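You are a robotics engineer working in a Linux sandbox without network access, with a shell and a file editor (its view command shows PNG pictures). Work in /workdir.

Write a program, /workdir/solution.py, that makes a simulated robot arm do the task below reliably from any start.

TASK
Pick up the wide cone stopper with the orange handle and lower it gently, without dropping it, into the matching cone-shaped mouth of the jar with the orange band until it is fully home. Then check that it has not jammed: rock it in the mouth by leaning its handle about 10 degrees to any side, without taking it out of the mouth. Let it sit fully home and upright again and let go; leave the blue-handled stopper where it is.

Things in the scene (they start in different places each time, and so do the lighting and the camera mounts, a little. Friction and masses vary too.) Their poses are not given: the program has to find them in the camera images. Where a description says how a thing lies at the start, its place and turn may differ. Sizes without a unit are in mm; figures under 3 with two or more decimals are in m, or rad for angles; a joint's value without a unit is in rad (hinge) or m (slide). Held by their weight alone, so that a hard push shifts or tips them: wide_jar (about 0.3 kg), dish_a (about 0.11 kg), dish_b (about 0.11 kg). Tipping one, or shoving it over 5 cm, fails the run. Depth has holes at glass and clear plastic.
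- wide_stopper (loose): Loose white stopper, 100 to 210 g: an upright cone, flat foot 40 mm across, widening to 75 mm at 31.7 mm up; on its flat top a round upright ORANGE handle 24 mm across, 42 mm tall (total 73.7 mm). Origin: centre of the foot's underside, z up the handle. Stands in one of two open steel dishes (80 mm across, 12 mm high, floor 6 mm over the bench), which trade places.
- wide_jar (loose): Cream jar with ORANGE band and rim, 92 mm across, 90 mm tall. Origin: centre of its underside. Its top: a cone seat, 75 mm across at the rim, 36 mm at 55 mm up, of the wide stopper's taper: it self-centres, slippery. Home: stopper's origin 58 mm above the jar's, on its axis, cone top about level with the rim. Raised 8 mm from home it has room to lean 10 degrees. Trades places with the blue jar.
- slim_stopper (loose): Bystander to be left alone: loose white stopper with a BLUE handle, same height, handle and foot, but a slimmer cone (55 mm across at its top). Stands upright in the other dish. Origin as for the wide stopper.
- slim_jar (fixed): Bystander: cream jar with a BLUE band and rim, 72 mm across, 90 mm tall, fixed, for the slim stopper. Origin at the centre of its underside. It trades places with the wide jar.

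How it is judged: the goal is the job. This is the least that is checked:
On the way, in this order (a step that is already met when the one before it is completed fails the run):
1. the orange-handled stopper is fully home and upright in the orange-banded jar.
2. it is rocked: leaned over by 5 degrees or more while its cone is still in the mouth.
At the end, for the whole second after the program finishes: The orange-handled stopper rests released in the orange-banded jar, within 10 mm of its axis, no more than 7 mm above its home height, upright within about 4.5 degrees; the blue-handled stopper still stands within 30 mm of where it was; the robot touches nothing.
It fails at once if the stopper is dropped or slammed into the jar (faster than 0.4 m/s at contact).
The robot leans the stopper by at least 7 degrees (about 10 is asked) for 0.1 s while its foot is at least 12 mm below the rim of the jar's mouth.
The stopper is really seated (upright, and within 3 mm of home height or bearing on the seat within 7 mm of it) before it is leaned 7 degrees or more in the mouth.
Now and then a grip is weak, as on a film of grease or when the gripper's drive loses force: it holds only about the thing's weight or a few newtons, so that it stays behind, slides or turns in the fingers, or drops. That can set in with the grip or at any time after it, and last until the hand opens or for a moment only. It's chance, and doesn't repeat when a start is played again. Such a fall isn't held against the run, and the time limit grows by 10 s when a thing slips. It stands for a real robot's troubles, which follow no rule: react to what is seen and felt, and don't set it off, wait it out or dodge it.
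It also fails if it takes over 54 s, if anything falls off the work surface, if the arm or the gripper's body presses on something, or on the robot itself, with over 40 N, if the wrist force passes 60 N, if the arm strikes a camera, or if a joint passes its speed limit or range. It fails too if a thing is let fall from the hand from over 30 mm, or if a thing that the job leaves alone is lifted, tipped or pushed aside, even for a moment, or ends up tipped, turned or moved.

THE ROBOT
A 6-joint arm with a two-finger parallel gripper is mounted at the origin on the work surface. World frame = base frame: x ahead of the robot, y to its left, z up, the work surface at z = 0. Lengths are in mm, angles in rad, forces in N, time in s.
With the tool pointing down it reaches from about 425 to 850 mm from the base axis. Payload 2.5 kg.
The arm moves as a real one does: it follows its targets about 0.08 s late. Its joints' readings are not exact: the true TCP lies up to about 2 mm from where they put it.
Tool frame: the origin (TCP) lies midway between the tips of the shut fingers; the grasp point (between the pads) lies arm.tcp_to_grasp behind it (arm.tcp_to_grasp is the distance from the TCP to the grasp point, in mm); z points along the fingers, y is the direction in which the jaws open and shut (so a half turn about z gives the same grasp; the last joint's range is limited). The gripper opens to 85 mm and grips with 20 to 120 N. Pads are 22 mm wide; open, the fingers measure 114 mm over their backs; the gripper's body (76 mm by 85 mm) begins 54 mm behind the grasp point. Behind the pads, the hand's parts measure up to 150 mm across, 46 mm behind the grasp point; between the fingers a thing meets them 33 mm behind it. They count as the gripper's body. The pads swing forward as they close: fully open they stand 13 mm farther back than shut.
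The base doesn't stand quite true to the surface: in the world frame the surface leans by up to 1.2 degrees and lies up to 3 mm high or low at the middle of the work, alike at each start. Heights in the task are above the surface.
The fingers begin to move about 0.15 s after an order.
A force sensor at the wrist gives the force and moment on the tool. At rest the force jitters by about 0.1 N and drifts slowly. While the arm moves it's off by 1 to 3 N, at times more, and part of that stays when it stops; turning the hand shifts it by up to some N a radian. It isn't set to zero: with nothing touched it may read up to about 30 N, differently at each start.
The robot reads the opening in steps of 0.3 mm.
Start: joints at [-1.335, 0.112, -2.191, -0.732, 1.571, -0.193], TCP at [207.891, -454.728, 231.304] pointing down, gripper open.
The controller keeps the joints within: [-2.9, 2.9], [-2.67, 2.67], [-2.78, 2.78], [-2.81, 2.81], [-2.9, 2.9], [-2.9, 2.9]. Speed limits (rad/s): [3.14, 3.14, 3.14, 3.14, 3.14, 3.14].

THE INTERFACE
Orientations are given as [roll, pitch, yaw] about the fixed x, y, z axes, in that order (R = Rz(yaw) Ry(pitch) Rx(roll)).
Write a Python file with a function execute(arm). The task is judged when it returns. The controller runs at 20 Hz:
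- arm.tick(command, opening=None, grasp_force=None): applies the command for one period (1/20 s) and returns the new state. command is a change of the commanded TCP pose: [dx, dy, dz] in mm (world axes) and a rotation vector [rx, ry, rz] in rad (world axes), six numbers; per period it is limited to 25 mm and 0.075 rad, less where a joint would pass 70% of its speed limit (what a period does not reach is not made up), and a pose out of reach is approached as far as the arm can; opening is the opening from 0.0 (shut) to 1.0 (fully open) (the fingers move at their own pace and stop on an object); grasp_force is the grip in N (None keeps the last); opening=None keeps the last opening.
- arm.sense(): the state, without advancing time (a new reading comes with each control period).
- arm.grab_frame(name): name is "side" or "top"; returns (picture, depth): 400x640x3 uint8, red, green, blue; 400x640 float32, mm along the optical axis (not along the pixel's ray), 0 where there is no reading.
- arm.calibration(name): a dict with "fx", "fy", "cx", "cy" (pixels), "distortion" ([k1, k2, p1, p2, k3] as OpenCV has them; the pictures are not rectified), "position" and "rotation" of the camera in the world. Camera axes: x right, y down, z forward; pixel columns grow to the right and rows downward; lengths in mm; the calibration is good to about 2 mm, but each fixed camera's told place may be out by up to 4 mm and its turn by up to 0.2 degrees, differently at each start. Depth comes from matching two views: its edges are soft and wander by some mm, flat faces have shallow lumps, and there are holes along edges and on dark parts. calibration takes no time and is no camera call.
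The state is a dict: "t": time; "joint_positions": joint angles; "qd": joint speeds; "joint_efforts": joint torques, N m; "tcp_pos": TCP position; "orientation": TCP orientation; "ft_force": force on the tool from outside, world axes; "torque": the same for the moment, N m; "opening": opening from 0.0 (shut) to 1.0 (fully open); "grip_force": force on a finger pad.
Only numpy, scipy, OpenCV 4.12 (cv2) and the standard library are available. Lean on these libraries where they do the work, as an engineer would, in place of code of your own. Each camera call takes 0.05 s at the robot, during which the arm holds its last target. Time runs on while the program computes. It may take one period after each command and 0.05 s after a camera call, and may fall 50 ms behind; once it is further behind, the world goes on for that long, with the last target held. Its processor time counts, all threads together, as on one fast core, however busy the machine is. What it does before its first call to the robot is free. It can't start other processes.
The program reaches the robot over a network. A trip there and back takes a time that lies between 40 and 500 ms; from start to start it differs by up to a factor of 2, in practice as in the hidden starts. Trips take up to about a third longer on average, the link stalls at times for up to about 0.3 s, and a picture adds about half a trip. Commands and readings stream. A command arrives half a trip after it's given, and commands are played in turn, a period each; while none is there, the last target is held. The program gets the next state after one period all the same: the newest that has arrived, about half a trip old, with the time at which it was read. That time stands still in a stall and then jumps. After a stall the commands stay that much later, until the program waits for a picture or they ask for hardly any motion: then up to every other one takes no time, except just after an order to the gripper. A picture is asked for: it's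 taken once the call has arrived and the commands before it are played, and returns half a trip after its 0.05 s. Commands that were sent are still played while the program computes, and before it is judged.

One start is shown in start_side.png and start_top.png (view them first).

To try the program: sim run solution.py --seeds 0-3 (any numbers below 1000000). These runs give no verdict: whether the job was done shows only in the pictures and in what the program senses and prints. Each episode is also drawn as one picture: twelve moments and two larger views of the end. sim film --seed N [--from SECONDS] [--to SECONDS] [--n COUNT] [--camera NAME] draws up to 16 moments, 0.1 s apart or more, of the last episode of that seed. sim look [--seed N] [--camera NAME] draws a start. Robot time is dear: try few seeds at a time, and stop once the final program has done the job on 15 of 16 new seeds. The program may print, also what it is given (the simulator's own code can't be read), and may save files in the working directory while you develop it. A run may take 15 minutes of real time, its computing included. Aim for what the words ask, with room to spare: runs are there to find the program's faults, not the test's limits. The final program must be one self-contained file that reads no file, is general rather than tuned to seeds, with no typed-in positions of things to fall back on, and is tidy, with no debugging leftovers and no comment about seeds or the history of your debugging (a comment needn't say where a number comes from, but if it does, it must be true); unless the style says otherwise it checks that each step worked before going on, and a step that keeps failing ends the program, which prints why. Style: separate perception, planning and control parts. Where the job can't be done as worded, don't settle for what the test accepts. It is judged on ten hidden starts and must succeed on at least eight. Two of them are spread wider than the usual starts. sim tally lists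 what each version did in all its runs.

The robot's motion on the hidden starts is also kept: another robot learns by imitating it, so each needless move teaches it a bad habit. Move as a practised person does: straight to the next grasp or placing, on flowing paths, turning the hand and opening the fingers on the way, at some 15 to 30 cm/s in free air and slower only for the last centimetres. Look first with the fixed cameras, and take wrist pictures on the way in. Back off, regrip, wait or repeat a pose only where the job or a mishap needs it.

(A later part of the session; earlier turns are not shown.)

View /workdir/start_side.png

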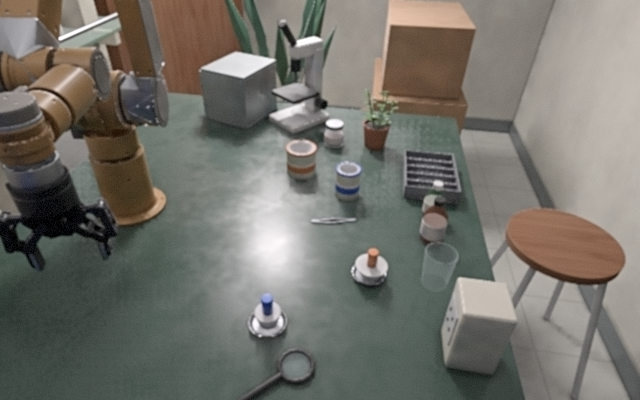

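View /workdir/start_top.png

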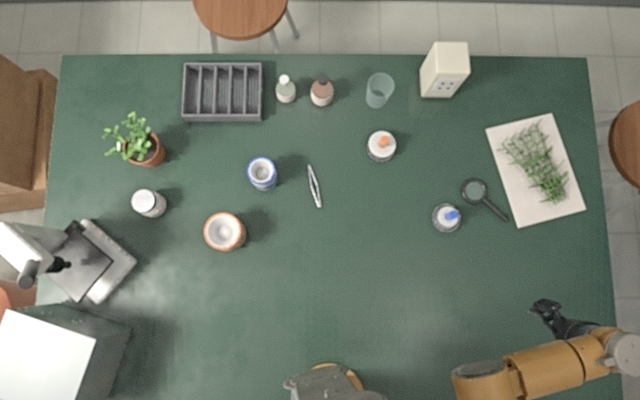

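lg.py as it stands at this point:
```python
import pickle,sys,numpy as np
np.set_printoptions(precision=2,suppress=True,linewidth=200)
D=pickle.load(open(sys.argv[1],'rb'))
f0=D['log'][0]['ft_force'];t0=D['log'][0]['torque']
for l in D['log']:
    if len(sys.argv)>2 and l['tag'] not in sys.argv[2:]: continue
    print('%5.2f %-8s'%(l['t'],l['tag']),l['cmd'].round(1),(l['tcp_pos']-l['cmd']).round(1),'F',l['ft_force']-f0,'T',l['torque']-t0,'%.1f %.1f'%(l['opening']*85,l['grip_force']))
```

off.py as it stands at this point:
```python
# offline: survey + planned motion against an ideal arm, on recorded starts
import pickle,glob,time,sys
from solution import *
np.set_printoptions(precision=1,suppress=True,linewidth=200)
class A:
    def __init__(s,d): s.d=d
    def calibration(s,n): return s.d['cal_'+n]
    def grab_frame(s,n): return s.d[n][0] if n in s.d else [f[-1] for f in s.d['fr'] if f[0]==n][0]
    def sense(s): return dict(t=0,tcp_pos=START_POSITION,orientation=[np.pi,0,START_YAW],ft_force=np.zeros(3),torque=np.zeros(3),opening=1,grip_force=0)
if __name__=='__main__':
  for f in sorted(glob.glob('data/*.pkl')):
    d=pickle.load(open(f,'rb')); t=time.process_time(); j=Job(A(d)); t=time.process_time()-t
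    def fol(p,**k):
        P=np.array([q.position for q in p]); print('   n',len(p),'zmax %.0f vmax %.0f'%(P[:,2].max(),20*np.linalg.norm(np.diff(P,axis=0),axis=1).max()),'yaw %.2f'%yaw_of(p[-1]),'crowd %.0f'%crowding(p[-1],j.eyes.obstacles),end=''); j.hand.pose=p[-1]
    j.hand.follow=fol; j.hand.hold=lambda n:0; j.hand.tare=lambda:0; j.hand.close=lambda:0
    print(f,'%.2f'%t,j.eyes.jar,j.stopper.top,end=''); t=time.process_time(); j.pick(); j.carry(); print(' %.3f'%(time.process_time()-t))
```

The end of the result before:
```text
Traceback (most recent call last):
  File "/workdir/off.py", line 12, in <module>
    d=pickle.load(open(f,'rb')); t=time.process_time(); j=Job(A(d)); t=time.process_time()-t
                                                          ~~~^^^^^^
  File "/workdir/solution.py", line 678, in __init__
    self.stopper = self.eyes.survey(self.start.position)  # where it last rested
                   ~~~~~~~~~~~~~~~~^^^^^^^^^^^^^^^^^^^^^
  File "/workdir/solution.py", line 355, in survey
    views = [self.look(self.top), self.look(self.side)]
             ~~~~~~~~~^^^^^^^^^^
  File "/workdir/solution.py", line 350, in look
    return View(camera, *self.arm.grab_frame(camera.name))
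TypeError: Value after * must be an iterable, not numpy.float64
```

```bash
cd /workdir; sed -i "s/if n in s.d else/if 'fr' not in s.d else/" off.py; OMP_NUM_THREADS=1 python3 off.py; wc -l solution.py
```

```text
data/e_496_272.pkl 0.15 [565.6 110.1  93.4] [ 496.5 -272.5   33.8]   n 41 zmax 231 vmax 283 yaw -1.49 crowd 0   n 44 zmax 163 vmax 288 yaw -1.49 crowd 0 0.029
data/e_514_85.pkl 0.17 [672.7 214.9  95. ] [514.1 -85.6  36. ]   n 50 zmax 231 vmax 286 yaw -1.57 crowd 0   n 41 zmax 164 vmax 285 yaw -1.57 crowd 0 0.026
data/p0.pkl 0.18 [476.1  64.   88.1] [ 535.2 -209.3   32.4]   n 45 zmax 231 vmax 288 yaw -1.38 crowd 0   n 37 zmax 160 vmax 285 yaw -1.38 crowd 0 0.028
data/p1.pkl 0.10 [708.1 141.6  93.7] [ 489.6 -154.8   33.7]   n 45 zmax 231 vmax 288 yaw -1.62 crowd 0   n 43 zmax 163 vmax 284 yaw -1.62 crowd 0 0.019
data/p2.pkl 0.12 [534.2 374.3  97.9] [ 444.3 -330.3   33.8]   n 36 zmax 231 vmax 285 yaw -1.47 crowd 2   n 66 zmax 168 vmax 289 yaw -1.47 crowd 0 0.018
data/p3.pkl 0.10 [552.2 118.7  89.4] [ 533.6 -224.1   33.8]   n 44 zmax 231 vmax 289 yaw -1.48 crowd 0   n 41 zmax 160 vmax 286 yaw -1.48 crowd 0 0.018
870 solution.py
```

```bash
cd /workdir; cat solution.py harness.txt > dev.py; sim run dev.py --seeds 6-11
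```

```text
seed 6: ran (13.16 s)
  peaks (forces smoothed over 0.04 s; joint_speed as a share of its limit): {'wrist_N': 8.76, 'joint_speed': 0.27}
  printed:
      fit 0.83 [612.4 -83.   37.8] 1.0
     jar [571.9 302.1  94.5] stopper [611.9 -82.4  38.6]
      track insert 0.73 (array([-0.8, -0. , -1.5]), array([ 0.8, -1.4, -0. ]))
     8.2 insert tcp-jar z 8.7 
      track rock 0.66 (array([0.8, 0. , 1.2]), array([-10.4,  -2.8,  -1.2]))
     10.7 rock tcp-jar z 12.6 
     11.7 release tcp-jar z 72.6 
      track release 0.65 (array([2.4, 0.2, 1. ]), array([ -1.2, -12.6,  -1.6]))
    Done: the stopper was seated, rocked and left at home.
    /workdir/data/r_611_82.pkl
seed 7: stopped at 64.00 s: out of time (64.0 s, 0.48 s of it while the program computed)
  peaks (forces smoothed over 0.04 s; joint_speed as a share of its limit): {'wrist_N': 6.97, 'joint_speed': 0.35}
  printed:
      fit 0.85 [ 559.6 -339.3   34.9] 1.0
     jar [692.8  57.4  92.8] stopper [ 559.5 -338.3   33.5]
      track insert 0.70 (array([-2.1,  0.1, -1.6]), array([ 1.2,  2. , -0. ]))
     7.8 insert tcp-jar z 7.5 
      track rock 0.62 (array([-1.6,  0.1,  0.9]), array([-7.2, -3.7, -0.7]))
     10.9 rock tcp-jar z 7.0 
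     11.8 release tcp-jar z 67.0 
      track release 0.65 (array([ 0.1, -0.1,  5. ]), array([ -1.5, -26.8,  -7.1]))
      track find_again 0.66 (array([-0.4, -0.1,  6.3]), array([ -0.3, -28.9,  -8.2]))
      track find_again 0.65 (array([-0.8, -0. ,  5.6]), array([ -0.9, -30.2,  -9.1]))
      fit 0.59 [696.   63.2  95.3] 20.0
      fit 0.59 [695.9  63.4  95.1] 19.0
      fit 0.59 [698.9  60.4  92.1] 15.0
      fit 0.40 [677.3  66.5  70.5] 136.0
     14.7 find_again tcp-jar z 147.8 Stopper(top=array([696. ,  63.2,  95.3]), axis=array([-0.1, -0.3,  0.9]))
      track insert 0.77 (array([-2.4,  0.2, -5.8]), array([ 2.5, 15.4, -1.9]))
     22.7 insert tcp-jar z 9.9 
     23.6 release tcp-jar z 67.7 
      track release 0.66 (array([ 1.1, -0.1,  0.2]), array([ -3. , -22.4,  -5. ]))
      track find_again 0.67 (array([ 0.8, -0. , -0.7]), array([ -1.9, -26.1,  -6.7]))
      track find_again 0.64 (array([ 0.1, -0. , -0.1]), array([ -1.6, -27. ,  -7.2]))
      fit 0.61 [695.3  52.3  97.2] 17.0
      fit 0.61 [695.3  52.6  96.2] 19.0
      fit 0.61 [695.3  52.5  96.3] 18.0
      fit 0.35 [636.7 475.8  15.9] 30.0
     26.2 find_again tcp-jar z 148.2 Stopper(top=array([695.3,  52.6,  96.2]), axis=array([-0.1, -0.3,  0.9]))
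      track insert 0.78 (array([-3.7,  0.3, -7.6]), array([ 2.9, 14.2, -1.6]))
     34.2 insert tcp-jar z 10.5 
     35.1 release tcp-jar z 68.6 
      track release 0.68 (array([ 0.7, -0. ,  0.1]), array([ -1. , -28.7,  -8.1]))
      track find_again 0.67 (array([-0.4, -0. ,  2. ]), array([  1. , -27.9,  -7.7]))
      track find_again 0.67 (array([ 0.8, -0. , -0.6]), array([ -1.4, -29.3,  -8.5]))
      fit 0.61 [696.5  54.1  94.6] 19.0
      fit 0.60 [698.3  52.   92.8] 15.0
      fit 0.60 [695.7  54.9  95.8] 19.0
      fit 0.38 [678.1  57.8  70.6] 139.0
     37.7 find_again tcp-jar z 148.6 Stopper(top=array([696.5,  54.1,  94.6]), axis=array([-0.1, -0.3,  0.9]))
      track insert 0.73 (array([-3.2,  0.3, -4.9]), array([ 2.1, 15.1, -1.8]))
     45.6 insert tcp-jar z 13.6 
     46.5 release tcp-jar z 71.5 
      track release 0.66 (array([ 1. , -0.1,  1.1]), array([  0.1, -24.3,  -5.7]))
      track find_again 0.65 (array([ 1.4, -0.1,  2.1]), array([ -0.3, -25.6,  -6.4]))
      track find_again 0.66 (array([ 2.1, -0.1,  0.3]), array([ -1.3, -22.4,  -4.9]))
      fit 0.61 [699.2  48.6  94.8] 19.0
      fit 0.61 [698.7  48.6  94.3] 19.0
      fit 0.61 [699.1  49.   93.9] 19.0
      fit 0.35 [635.1 474.6  17. ] 29.0
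     49.2 find_again tcp-jar z 148.6 Stopper(top=array([699.2,  48.6,  94.8]), axis=array([-0.1, -0.3,  0.9]))
      track insert 0.72 (array([-3.9,  0.3, -5.9]), array([ 4.3, 15.2, -2. ]))
     57.2 insert tcp-jar z 9.9 
     58.1 release tcp-jar z 67.6 
      track release 0.64 (array([ 1.9, -0.1, -1.4]), array([ -2. , -27.1,  -7.3]))
      track find_again 0.66 (array([ 0.8, -0.1,  0.2]), array([ -0.9, -27.1,  -7.2]))
      track find_again 0.66 (array([ 0.5, -0. , -1.1]), array([ -0.5, -27.4,  -7.4]))
      fit 0.60 [701.2  37.3  95.1] 18.0
      fit 0.60 [701.1  37.4  95. ] 19.0
      fit 0.60 [701.2  37.4  95.1] 19.0
      fit 0.33 [677.6 476.3  63. ] 27.0
     60.7 find_again tcp-jar z 148.7 Stopper(top=array([701.2,  37.4,  95.1]), axis=array([-0.1, -0.3,  0.9]))
seed 8: ran (14.63 s, 0.11 s of it while the program computed)
  peaks (forces smoothed over 0.04 s; joint_speed as a share of its limit): {'wrist_N': 6.28, 'joint_speed': 0.28}
  printed:
      fit 0.85 [ 598.5 -218.5   36.4] 1.0
     jar [624.3 310.   96.3] stopper [ 597.9 -218.8   36.7]
      track insert 0.65 (array([-2. , -0. , -4.1]), array([ 0.3, -0.8, -0. ]))
     9.1 insert tcp-jar z 7.9 
      track rock 0.58 (array([ 0.5,  0. , -1.5]), array([-8.8, -2.7, -0.9]))
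     12.2 rock tcp-jar z 7.6 
     13.2 release tcp-jar z 67.6 
      track release 0.53 (array([3.5, 0.1, 0.9]), array([-0.6, -8.7, -0.8]))
    Done: the stopper was seated, rocked and left at home.
    /workdir/data/r_597_218.pkl
seed 9: ran (16.41 s, 0.16 s of it while the program computed)
  peaks (forces smoothed over 0.04 s; joint_speed as a share of its limit): {'wrist_N': 5.72, 'joint_speed': 0.3}
  printed:
      fit 0.70 [ 612.9 -121.1   38.2] 1.0
     jar [709.4  70.4  92.2] stopper [ 613.8 -121.1   35.6]
      track insert 0.67 (array([-0.3,  0. , -2.1]), array([-0. ,  2.3, -0. ]))
     7.8 insert tcp-jar z 7.0 
      track rock 0.58 (array([ 0.1,  0. , -1.6]), array([ 9.7,  0.9, -0.7]))
     11.0 rock tcp-jar z 6.7 
     11.9 release tcp-jar z 66.7 
      track release 0.64 (array([ 0.5, -0.1,  4.9]), array([  0.2, -23.3,  -5.3]))
      track find_again 0.61 (array([ 2.3, -0.1, -1.6]), array([ -2.6, -14.2,  -2.1]))
      track find_again 0.63 (array([ 0.9, -0.1,  5.3]), array([ -0.7, -28.6,  -8.2]))
      fit 0.63 [717.2  70.9  88.2] 10.0
      fit 0.63 [717.3  70.7  88.5] 11.0
      fit 0.61 [715.4  74.3  89.7] 14.0
      fit 0.38 [718.7  44.5  78.8] 56.0
     14.7 find_again tcp-jar z 149.9 Stopper(top=array([710.2,  70.8,  91.3]), axis=array([-0., -0.,  1.]))
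    Done: the stopper was seated, rocked and left at home.
    /workdir/data/r_613_121.pkl
seed 10: ran (16.07 s, 0.11 s of it while the program computed)
  peaks (forces smoothed over 0.04 s; joint_speed as a share of its limit): {'wrist_N': 10.05, 'joint_speed': 0.29}
  printed:
      fit 0.77 [ 560.  -266.5   37.7] 1.0
     jar [558.9 121.5  92.6] stopper [ 559.9 -265.7   33.8]
      track insert 0.67 (array([-0.4, -0. , -0.6]), array([-1.6,  0.8, -0. ]))
     8.0 insert tcp-jar z 6.2 
      track rock 0.58 (array([-2.3, -0.2, -2.6]), array([10. ,  2.7, -0.8]))
     11.0 rock tcp-jar z 6.5 
     12.0 release tcp-jar z 66.5 
      track release 0.63 (array([1.3, 0.1, 0.9]), array([  1.6, -17.9,  -3.2]))
      track find_again 0.63 (array([1.5, 0.2, 2. ]), array([  1.1, -18.6,  -3.4]))
      track find_again 0.63 (array([ 1.6,  0.2, -0.7]), array([  0.4, -14.7,  -2.1]))
      fit 0.62 [562.5 125.5  89.7] 10.0
      fit 0.63 [562.7 127.3  88.7] 10.0
      fit 0.63 [562.6 127.2  88.7] 11.0
      fit 0.38 [630.4 468.2  75.2] 25.0
     14.4 find_again tcp-jar z 148.4 Stopper(top=array([559.3, 121.6,  91. ]), axis=array([-0., -0.,  1.]))
    Done: the stopper was seated, rocked and left at home.
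    /workdir/data/r_559_265.pkl
seed 11: ran (12.52 s)
  peaks (forces smoothed over 0.04 s; joint_speed as a share of its limit): {'wrist_N': 9.85, 'joint_speed': 0.34}
  printed:
      fit 0.83 [ 424.6 -245.9   36.8] 1.0
     jar [405.4 114.4  95.7] stopper [ 424.1 -246.2   38.3]
      track insert 0.72 (array([-3.3, -0.8, -0.1]), array([ 1.8,  0.3, -0. ]))
     7.2 insert tcp-jar z 7.9 
      track rock 0.63 (array([-4.6, -1.2,  0.8]), array([10.8,  0. , -0.9]))
     10.2 rock tcp-jar z 8.0 
     11.1 release tcp-jar z 68.0 
      track release 0.62 (array([0.6, 0.2, 1.1]), array([  3.7, -12.3,  -1.6]))
    Done: the stopper was seated, rocked and left at home.
    /workdir/data/r_424_246.pkl
seed 6 drawn, picture: /workdir/pics/film_12_6.png
seed 7 drawn, picture: /workdir/pics/film_12_7.png
seed 8 drawn, picture: /workdir/pics/film_12_8.png
seed 9 drawn, picture: /workdir/pics/film_12_9.png
seed 10 drawn, picture: /workdir/pics/film_12_10.png
seed 11 drawn, picture: /workdir/pics/film_12_11.png
6 run
```

```bash
cd /workdir; ls data; python3 lg.py data/r_611_82.pkl insert rock release; python3 lg.py data/r_559_338.pkl | awk '$1<12 && $1>2.3' | awk 'NR%2==0'
```

View /workdir/pics/film_12_7.png

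```text
e_496_272.pkl
e_514_85.pkl
p0.pkl
p1.pkl
p2.pkl
p3.pkl
r_424_246.pkl
r_559_265.pkl
r_597_218.pkl
r_611_82.pkl
r_613_121.pkl
 6.10 insert   [571.2 301.5 145.5] [ 0.1 -0.8 -0.4] F [-0.02  0.44 -1.69] T [0.01 0.01 0.09] 23.2 25.6
 6.14 insert   [571.2 301.5 145.5] [ 0.1 -0.6 -0.2] F [ 0.2   0.87 -1.41] T [0.04 0.01 0.08] 23.2 25.6
 6.20 insert   [571.4 301.5 143.4] [-0.  -0.7  1.9] F [ 0.31  0.5  -1.44] T [ 0.01 -0.    0.09] 23.2 25.6
 6.25 insert   [571.6 301.6 141.4] [-0.3 -0.7  3.8] F [ 0.22  0.53 -1.53] T [0.01 0.02 0.08] 23.2 25.6
 6.30 insert   [571.8 301.6 139.4] [-0.1 -0.3  6.1] F [-0.13  0.53 -1.04] T [0.01 0.04 0.09] 23.2 25.6
 6.34 insert   [572.  301.6 137.4] [ 0.5 -0.   7.6] F [ 0.38  0.98 -0.22] T [ 0.04 -0.04  0.09] 23.2 25.6
 6.39 insert   [572.1 301.7 135.4] [ 0.3 -0.1  7.2] F [-0.13  0.43 -1.17] T [0.   0.01 0.1 ] 23.2 25.6
 6.45 insert   [572.1 301.7 135.4] [ 0.1 -0.1  3.9] F [-0.39 -0.13 -1.92] T [-0.01  0.05  0.11] 23.2 25.6
 6.49 insert   [572.2 301.7 133.9] [ 0.4 -0.   3.6] F [-0.03  0.57 -1.68] T [0.01 0.   0.1 ] 23.2 25.6
 6.54 insert   [572.2 301.7 131.6] [ 0.3 -0.1  4. ] F [-0.2   0.12 -2.12] T [0.  0.  0.1] 23.2 25.6
 6.60 insert   [572.2 301.7 129.1] [ 0.3 -0.1  5.5] F [-0.05  0.08 -1.71] T [-0.    0.04  0.1 ] 23.2 25.6
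 6.65 insert   [572.3 301.8 126.6] [0.8 0.2 7.4] F [-0.16  0.27 -1.06] T [0.02 0.   0.1 ] 23.2 25.6
 6.70 insert   [572.3 301.8 124.1] [0.9 0.3 7.9] F [ 0.5   0.42 -1.13] T [ 0.02 -0.01  0.1 ] 23.2 25.6
 6.74 insert   [572.4 301.8 121.6] [0.6 0.1 7.8] F [ 0.55  0.72 -1.25] T [0.02 0.01 0.09] 23.2 25.6
 6.80 insert   [572.4 301.9 119.4] [-0.  -0.   6.2] F [ 0.26  0.52 -1.32] T [0.01 0.03 0.09] 23.2 25.6
 6.84 insert   [572.4 301.9 117.6] [-0.2 -0.1  5.7] F [ 0.43  0.2  -1.48] T [0.   0.01 0.09] 23.2 25.6
 6.89 insert   [572.4 301.9 116.1] [-0.1 -0.1  4.7] F [ 0.12 -0.07 -1.3 ] T [0.02 0.02 0.1 ] 23.2 25.6
 6.94 insert   [572.4 301.9 114.8] [-0.2 -0.1  3.8] F [ 0.39  0.67 -1.2 ] T [0.01 0.02 0.09] 23.2 25.6
 6.99 insert   [572.5 301.9 113.8] [-0.2 -0.1  2.9] F [-0.1   0.22 -1.38] T [0.01 0.02 0.09] 23.2 25.6
 7.05 insert   [572.5 301.9 113. ] [-0.1 -0.1  2.2] F [-0.4   0.59 -1.3 ] T [0.02 0.03 0.11] 23.2 25.6
 7.09 insert   [572.5 301.9 112.3] [-0.1 -0.   2.1] F [-0.37  0.35 -1.31] T [0.01 0.02 0.1 ] 23.2 25.6
 7.15 insert   [572.5 301.9 111.7] [ 0.  -0.   1.7] F [-0.05  0.04 -1.2 ] T [0.01 0.03 0.11] 23.2 25.6
 7.20 insert   [572.5 302.  111.2] [0.1 0.  1.5] F [ 0.02 -0.01 -1.3 ] T [0.01 0.04 0.11] 23.2 25.6
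 7.25 insert   [572.5 302.  110.8] [0.1 0.  1.4] F [-0.01  0.22 -1.38] T [0.01 0.03 0.1 ] 23.2 25.6
 7.29 insert   [572.5 302.  110.3] [0.1 0.  1.4] F [ 0.11  0.28 -0.95] T [0.01 0.03 0.1 ] 23.2 25.6
 7.34 insert   [572.5 302.  109.9] [0.1 0.  1.4] F [ 0.1   0.15 -0.98] T [0.01 0.02 0.1 ] 23.2 25.6
 7.39 insert   [572.5 302.  109.4] [0.1 0.  1.4] F [ 0.07  0.33 -0.98] T [0.01 0.02 0.1 ] 23.2 25.6
 7.45 insert   [572.5 302.  109. ] [0.1 0.  1.4] F [ 0.04  0.29 -1.14] T [0.01 0.02 0.1 ] 23.2 25.6
 7.49 insert   [572.5 302.  108.5] [0.1 0.  1.4] F [ 0.23  0.02 -1.26] T [0.01 0.02 0.1 ] 23.2 25.6
 7.55 insert   [572.5 302.  108.1] [0.  0.  1.3] F [ 0.23 -0.04 -1.35] T [0.01 0.02 0.1 ] 23.2 25.6
 7.60 insert   [572.5 302.  107.6] [0.  0.  1.3] F [ 0.17 -0.01 -1.33] T [0.02 0.02 0.1 ] 23.2 25.6
 7.64 insert   [572.5 302.  107.2] [0.  0.  1.3] F [ 0.41  0.09 -1.5 ] T [0.01 0.02 0.09] 23.2 25.6
 7.70 insert   [572.5 302.  106.7] [0.  0.  1.2] F [ 0.3   0.53 -0.88] T [0.02 0.02 0.09] 23.2 25.6
 7.74 insert   [572.5 302.  106.3] [0.  0.  1.3] F [ 0.46  0.44 -1.14] T [0.02 0.01 0.09] 23.2 25.6
 7.80 insert   [572.6 302.  105.8] [ 0.  -0.   1.2] F [ 0.06  0.27 -1.07] T [0.01 0.03 0.09] 23.2 25.6
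 7.84 insert   [572.6 302.  105.4] [-0.   0.   1.3] F [-1.12  0.31  0.11] T [-0.02  0.3   0.09] 23.2 25.8
 7.90 insert   [572.4 302.  104.9] [0.1 0.2 1.3] F [-1.01  0.22  0.23] T [-0.01  0.28  0.09] 23.2 25.8
 7.94 insert   [572.3 302.  104.5] [0.3 0.2 1.4] F [-0.99  0.25  0.34] T [0.01 0.29 0.09] 23.2 25.8
 8.00 insert   [572.2 302.  104. ] [0.4 0.2 1.3] F [-0.95  0.14  0.17] T [0.01 0.29 0.09] 23.2 25.8
 8.05 insert   [572.  302.  103.6] [0.4 0.1 1.3] F [-1.33  0.03  0.62] T [-0.03  0.32  0.1 ] 23.2 25.8
 8.10 insert   [571.9 302.  103.4] [0.5 0.1 1.3] F [-2.38 -0.45  2.95] T [-0.11  0.5   0.11] 23.2 26.1
 8.14 insert   [571.9 302.  103.3] [0.7 0.2 1.4] F [-2.15 -0.64  3.15] T [-0.13  0.45  0.11] 23.2 26.0
 8.20 insert   [571.9 302.  103.2] [0.8 0.2 1.4] F [-2.45 -0.97  4.75] T [-0.17  0.55  0.11] 23.2 26.2
 8.24 rock     [571.9 302.  103.5] [0.8 0.3 1.1] F [-2.76 -0.9   5.85] T [-0.21  0.62  0.12] 23.2 26.3
 8.30 rock     [571.9 302.  104.2] [0.9 0.3 0.3] F [-2.95 -0.99  6.32] T [-0.22  0.64  0.12] 23.2 26.4
 8.35 rock     [571.8 302.  105.4] [ 0.9  0.3 -0.8] F [-2.8  -0.98  6.09] T [-0.21  0.6   0.11] 23.2 26.4
 8.40 rock     [571.8 302.  106.7] [ 0.9  0.3 -2.2] F [-2.53 -0.83  6.1 ] T [-0.21  0.59  0.12] 23.2 26.4
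 8.45 rock     [571.8 302.  108.2] [ 0.8  0.3 -3.6] F [0.87 0.62 1.36] T [ 0.07 -0.21  0.1 ] 23.2 25.9
 8.49 rock     [571.8 301.9 109.7] [ 0.4  0.  -5. ] F [ 1.35  0.77 -0.81] T [ 0.12 -0.24  0.09] 23.2 25.7
 8.55 rock     [571.7 301.9 111. ] [-0.5 -0.2 -5.7] F [ 0.44  0.29 -1.55] T [ 0.01 -0.11  0.09] 23.2 25.6
 8.60 rock     [571.7 301.9 112.2] [-0.6 -0.2 -5.3] F [-0.36  0.38 -1.73] T [-0.01  0.05  0.09] 23.2 25.6
 8.65 rock     [571.6 301.9 112.9] [-0.1 -0.2 -3.9] F [ 0.5   0.6  -0.94] T [ 0.02 -0.02  0.09] 23.2 25.6
 8.70 rock     [571.4 301.9 113.2] [ 0.3 -0.3 -2.3] F [ 0.57  0.25 -0.7 ] T [-0.   -0.01  0.09] 23.2 25.6
 8.74 rock     [571.3 301.9 113.2] [ 0.4 -0.2 -1.1] F [ 0.41  0.61 -0.95] T [0.01 0.01 0.1 ] 23.2 25.6
 8.79 rock     [571.1 301.9 113.2] [ 0.5 -0.1 -0.2] F [ 0.44  0.51 -1.42] T [0.02 0.02 0.11] 23.2 25.6
 8.84 rock     [571.  301.8 113.2] [ 0.6 -0.1  0.8] F [ 0.03 -0.09 -1.3 ] T [-0.01  0.09  0.12] 23.2 25.6
 8.90 rock     [570.8 301.8 113.1] [1.  0.1 1.7] F [ 0.27  0.02 -0.95] T [0.03 0.05 0.12] 23.2 25.6
 8.94 rock     [570.7 301.8 113.1] [0.9 0.1 1.7] F [ 0.27  0.23 -1.69] T [0.02 0.09 0.11] 23.2 25.6
 8.99 rock     [570.5 301.8 113.1] [0.6 0.1 1.4] F [ 0.48  0.61 -1.4 ] T [0.03 0.12 0.11] 23.2 25.6
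 9.05 rock     [570.4 301.8 113.1] [0.4 0.1 1.2] F [ 0.25  0.18 -1.42] T [0.03 0.15 0.13] 23.2 25.6
 9.10 rock     [570.3 301.8 113.1] [0.3 0.1 1. ] F [ 0.21  0.16 -1.55] T [0.03 0.17 0.15] 23.2 25.6
 9.15 rock     [570.2 301.8 113.1] [0.1 0.1 0.9] F [-0.21  0.28 -1.24] T [0.03 0.19 0.15] 23.2 25.6
 9.19 rock     [570.2 301.8 113. ] [-0.   0.1  0.7] F [-0.05 -0.19 -1.48] T [0.01 0.2  0.15] 23.2 25.6
 9.25 rock     [570.2 301.8 113. ] [-0.3  0.1  0.5] F [-0.05 -0.31 -1.4 ] T [0.02 0.22 0.16] 23.2 25.6
 9.30 rock     [570.2 301.8 113. ] [-0.4  0.1  0.2] F [ 0.16 -0.31 -1.49] T [0.02 0.23 0.16] 23.2 25.6
 9.34 rock     [570.2 301.8 113. ] [-0.3  0.1  0.2] F [ 0.35 -0.28 -1.97] T [0.02 0.24 0.17] 23.2 25.6
 9.40 rock     [570.2 301.8 113. ] [0.  0.1 0.6] F [ 0.74 -0.43 -1.57] T [0.01 0.2  0.17] 23.2 25.6
 9.58 rock     [570.2 301.8 113.1] [0.1 0.1 0.6] F [ 0.68 -0.3  -1.39] T [0.01 0.21 0.16] 23.2 25.6
 9.63 rock     [570.3 301.8 113.1] [-0.   0.1  0.4] F [ 0.48 -0.15 -1.54] T [0.02 0.21 0.16] 23.2 25.6
 9.69 rock     [570.4 301.8 113.1] [-0.2  0.1  0.3] F [ 0.3  -0.25 -0.85] T [0.02 0.2  0.16] 23.2 25.6
 9.74 rock     [570.5 301.8 113.1] [-0.8 -0.  -0.8] F [ 0.35 -0.4  -0.59] T [0.01 0.17 0.15] 23.2 25.6
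 9.79 rock     [570.7 301.8 113.1] [-2.   0.  -2.6] F [-0.32  0.1  -1.91] T [0.03 0.27 0.15] 23.2 25.6
 9.83 rock     [570.8 301.8 113.1] [-2.3  0.1 -2.9] F [-0.28  0.29 -1.82] T [0.04 0.22 0.14] 23.2 25.6
 9.88 rock     [571.  301.8 113.2] [-2.   0.2 -2.5] F [ 0.02  0.47 -1.43] T [0.03 0.18 0.15] 23.2 25.6
 9.93 rock     [571.1 301.9 113.2] [-1.8  0.2 -2.2] F [-0.44  0.56 -1.2 ] T [0.04 0.16 0.13] 23.2 25.6
 9.99 rock     [571.3 301.9 113.2] [-1.7  0.3 -2. ] F [-0.15  0.67 -1.7 ] T [0.04 0.13 0.12] 23.2 25.6
10.04 rock     [571.4 301.9 113.2] [-1.6  0.2 -1.9] F [ 0.15  0.85 -1.37] T [0.05 0.12 0.11] 23.2 25.6
10.09 rock     [571.6 301.9 113.2] [-1.5  0.2 -1.7] F [-0.32  0.8  -0.88] T [0.05 0.1  0.11] 23.2 25.6
10.14 rock     [571.6 301.9 113.2] [-1.3  0.2 -1.6] F [ 0.39  0.26 -0.93] T [0.03 0.08 0.12] 23.2 25.6
10.19 rock     [571.7 301.9 113.2] [-1.2  0.2 -1.5] F [ 0.1   0.21 -1.17] T [0.02 0.05 0.11] 23.5 15.2
10.24 rock     [571.7 301.9 113.2] [-0.9  0.2 -1.3] F [ 0.34  0.03 -0.87] T [0.01 0.02 0.11] 23.5 13.6
10.28 rock     [571.7 301.9 112.5] [-0.8  0.2 -0.6] F [ 0.28  0.08 -1.38] T [0.01 0.01 0.11] 22.9 28.7
10.34 rock     [571.8 301.9 111.2] [-0.8  0.1  0.7] F [-0.03  0.13 -1.57] T [0.   0.02 0.11] 22.9 28.7
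10.39 rock     [571.8 301.9 110.1] [-0.6  0.2  1.8] F [-0.14  0.12 -1.61] T [0.01 0.01 0.11] 22.9 28.7
10.43 rock     [571.8 301.9 109.3] [-0.7  0.2  2.5] F [-0.41 -0.08 -1.3 ] T [0.   0.04 0.11] 22.9 28.7
10.49 rock     [571.8 301.9 108.6] [-0.7  0.2  2.4] F [ 0.13  0.74 -1.12] T [0.03 0.   0.1 ] 22.9 28.7
10.53 rock     [571.8 302.  108. ] [-0.8  0.1  1.9] F [ 0.35  0.63 -1.42] T [ 0.02 -0.08  0.1 ] 22.9 28.9
10.58 rock     [571.8 302.  107.5] [-0.4 -0.   1.7] F [ 0.44  0.11 -0.58] T [ 0.01 -0.05  0.1 ] 22.9 28.9
10.63 rock     [571.9 302.  107. ] [-0.2  0.1  1.9] F [-2.3  -0.92  3.41] T [-0.18  0.5   0.11] 22.9 29.3
10.69 rock     [571.9 302.  107. ] [0.3 0.3 1.9] F [-3.47 -1.08  6.38] T [-0.21  0.71  0.12] 22.9 29.5
10.74 rock     [571.9 302.  107.1] [0.6 0.4 1.8] F [-3.68 -1.08  7.91] T [-0.26  0.79  0.12] 22.9 29.7
10.79 release  [571.9 302.  107.1] [0.9 0.5 1.8] F [-3.87 -1.27  8.62] T [-0.27  0.82  0.12] 22.9 29.8
10.84 release  [571.9 302.  107.1] [0.9 0.5 1.8] F [-3.53 -1.05  7.96] T [-0.25  0.78  0.12] 22.9 29.7
10.88 release  [571.9 302.  107.1] [0.9 0.5 1.8] F [-3.65 -1.04  8.15] T [-0.26  0.79  0.12] 22.9 29.7
10.93 release  [571.9 302.  107.1] [0.9 0.5 1.8] F [-3.67 -1.18  8.11] T [-0.26  0.8   0.12] 22.9 29.7
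10.98 release  [571.9 302.  107.1] [0.6 0.5 1.3] F [-0.29  0.6   0.89] T [0.04 0.01 0.11] 26.3 0.0
11.04 release  [571.9 302.  107.1] [-0.1  0.1  0. ] F [-0.75  0.06 -0.09] T [-0.    0.07  0.1 ] 34.9 0.0
11.09 release  [571.9 302.  107.1] [0.3 0.2 0.4] F [-0.15  0.36  0.59] T [0.01 0.02 0.1 ] 42.2 0.0
11.13 release  [571.8 302.  108. ] [ 0.5  0.2 -0.4] F [-0.04 -0.05  0.8 ] T [0.01 0.02 0.1 ] 48.5 0.0
11.19 release  [571.8 301.9 110.5] [ 0.2  0.1 -3.3] F [-0.08 -0.11 -0.12] T [0.01 0.03 0.1 ] 57.1 0.0
11.24 release  [571.7 301.9 114.6] [ 0.3  0.1 -7.3] F [0.24 0.06 0.5 ] T [0.02 0.01 0.1 ] 60.0 0.0
11.28 release  [571.7 301.8 120.4] [ -0.   0. -13.] F [0.15 0.09 0.18] T [ 0.02 -0.    0.1 ] 60.0 0.0
11.34 release  [571.6 301.7 127.9] [ -1.2  -0.4 -18.9] F [-0.    0.26 -1.1 ] T [0.   0.03 0.1 ] 60.0 0.0
11.38 release  [571.4 301.6 137.1] [ -1.4  -0.4 -24.4] F [-0.42  0.5  -1.62] T [-0.    0.02  0.09] 60.0 0.0
11.44 release  [571.3 301.5 146.3] [ -0.9  -0.2 -25.4] F [-0.1   0.47 -0.67] T [0.01 0.01 0.09] 60.0 0.0
11.49 release  [571.2 301.5 153.8] [ -0.5  -0.1 -24. ] F [0.21 0.01 0.25] T [ 0.  -0.   0.1] 60.0 0.0
11.53 release  [571.1 301.4 159.6] [ -0.2   0.1 -21.7] F [0.35 0.36 0.74] T [0.   0.03 0.1 ] 60.0 0.0
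11.59 release  [571.  301.3 163.8] [  0.5   0.4 -14.3] F [ 0.18 -0.6   1.3 ] T [0.   0.01 0.1 ] 60.0 0.0
11.63 release  [571.  301.3 166.2] [ 1.   0.5 -9.8] F [ 0.44 -0.22  1.23] T [0.01 0.   0.1 ] 60.0 0.0
11.68 release  [571.  301.3 167.1] [ 1.1  0.6 -4.6] F [0.79 0.22 1.03] T [0.01 0.01 0.11] 60.0 0.0
Traceback (most recent call last):
  File "/workdir/lg.py", line 3, in <module>
    D=pickle.load(open(sys.argv[1],'rb'))
                  ~~~~^^^^^^^^^^^^^^^^^^
FileNotFoundError: [Errno 2] No such file or directory: 'data/r_559_338.pkl'
```

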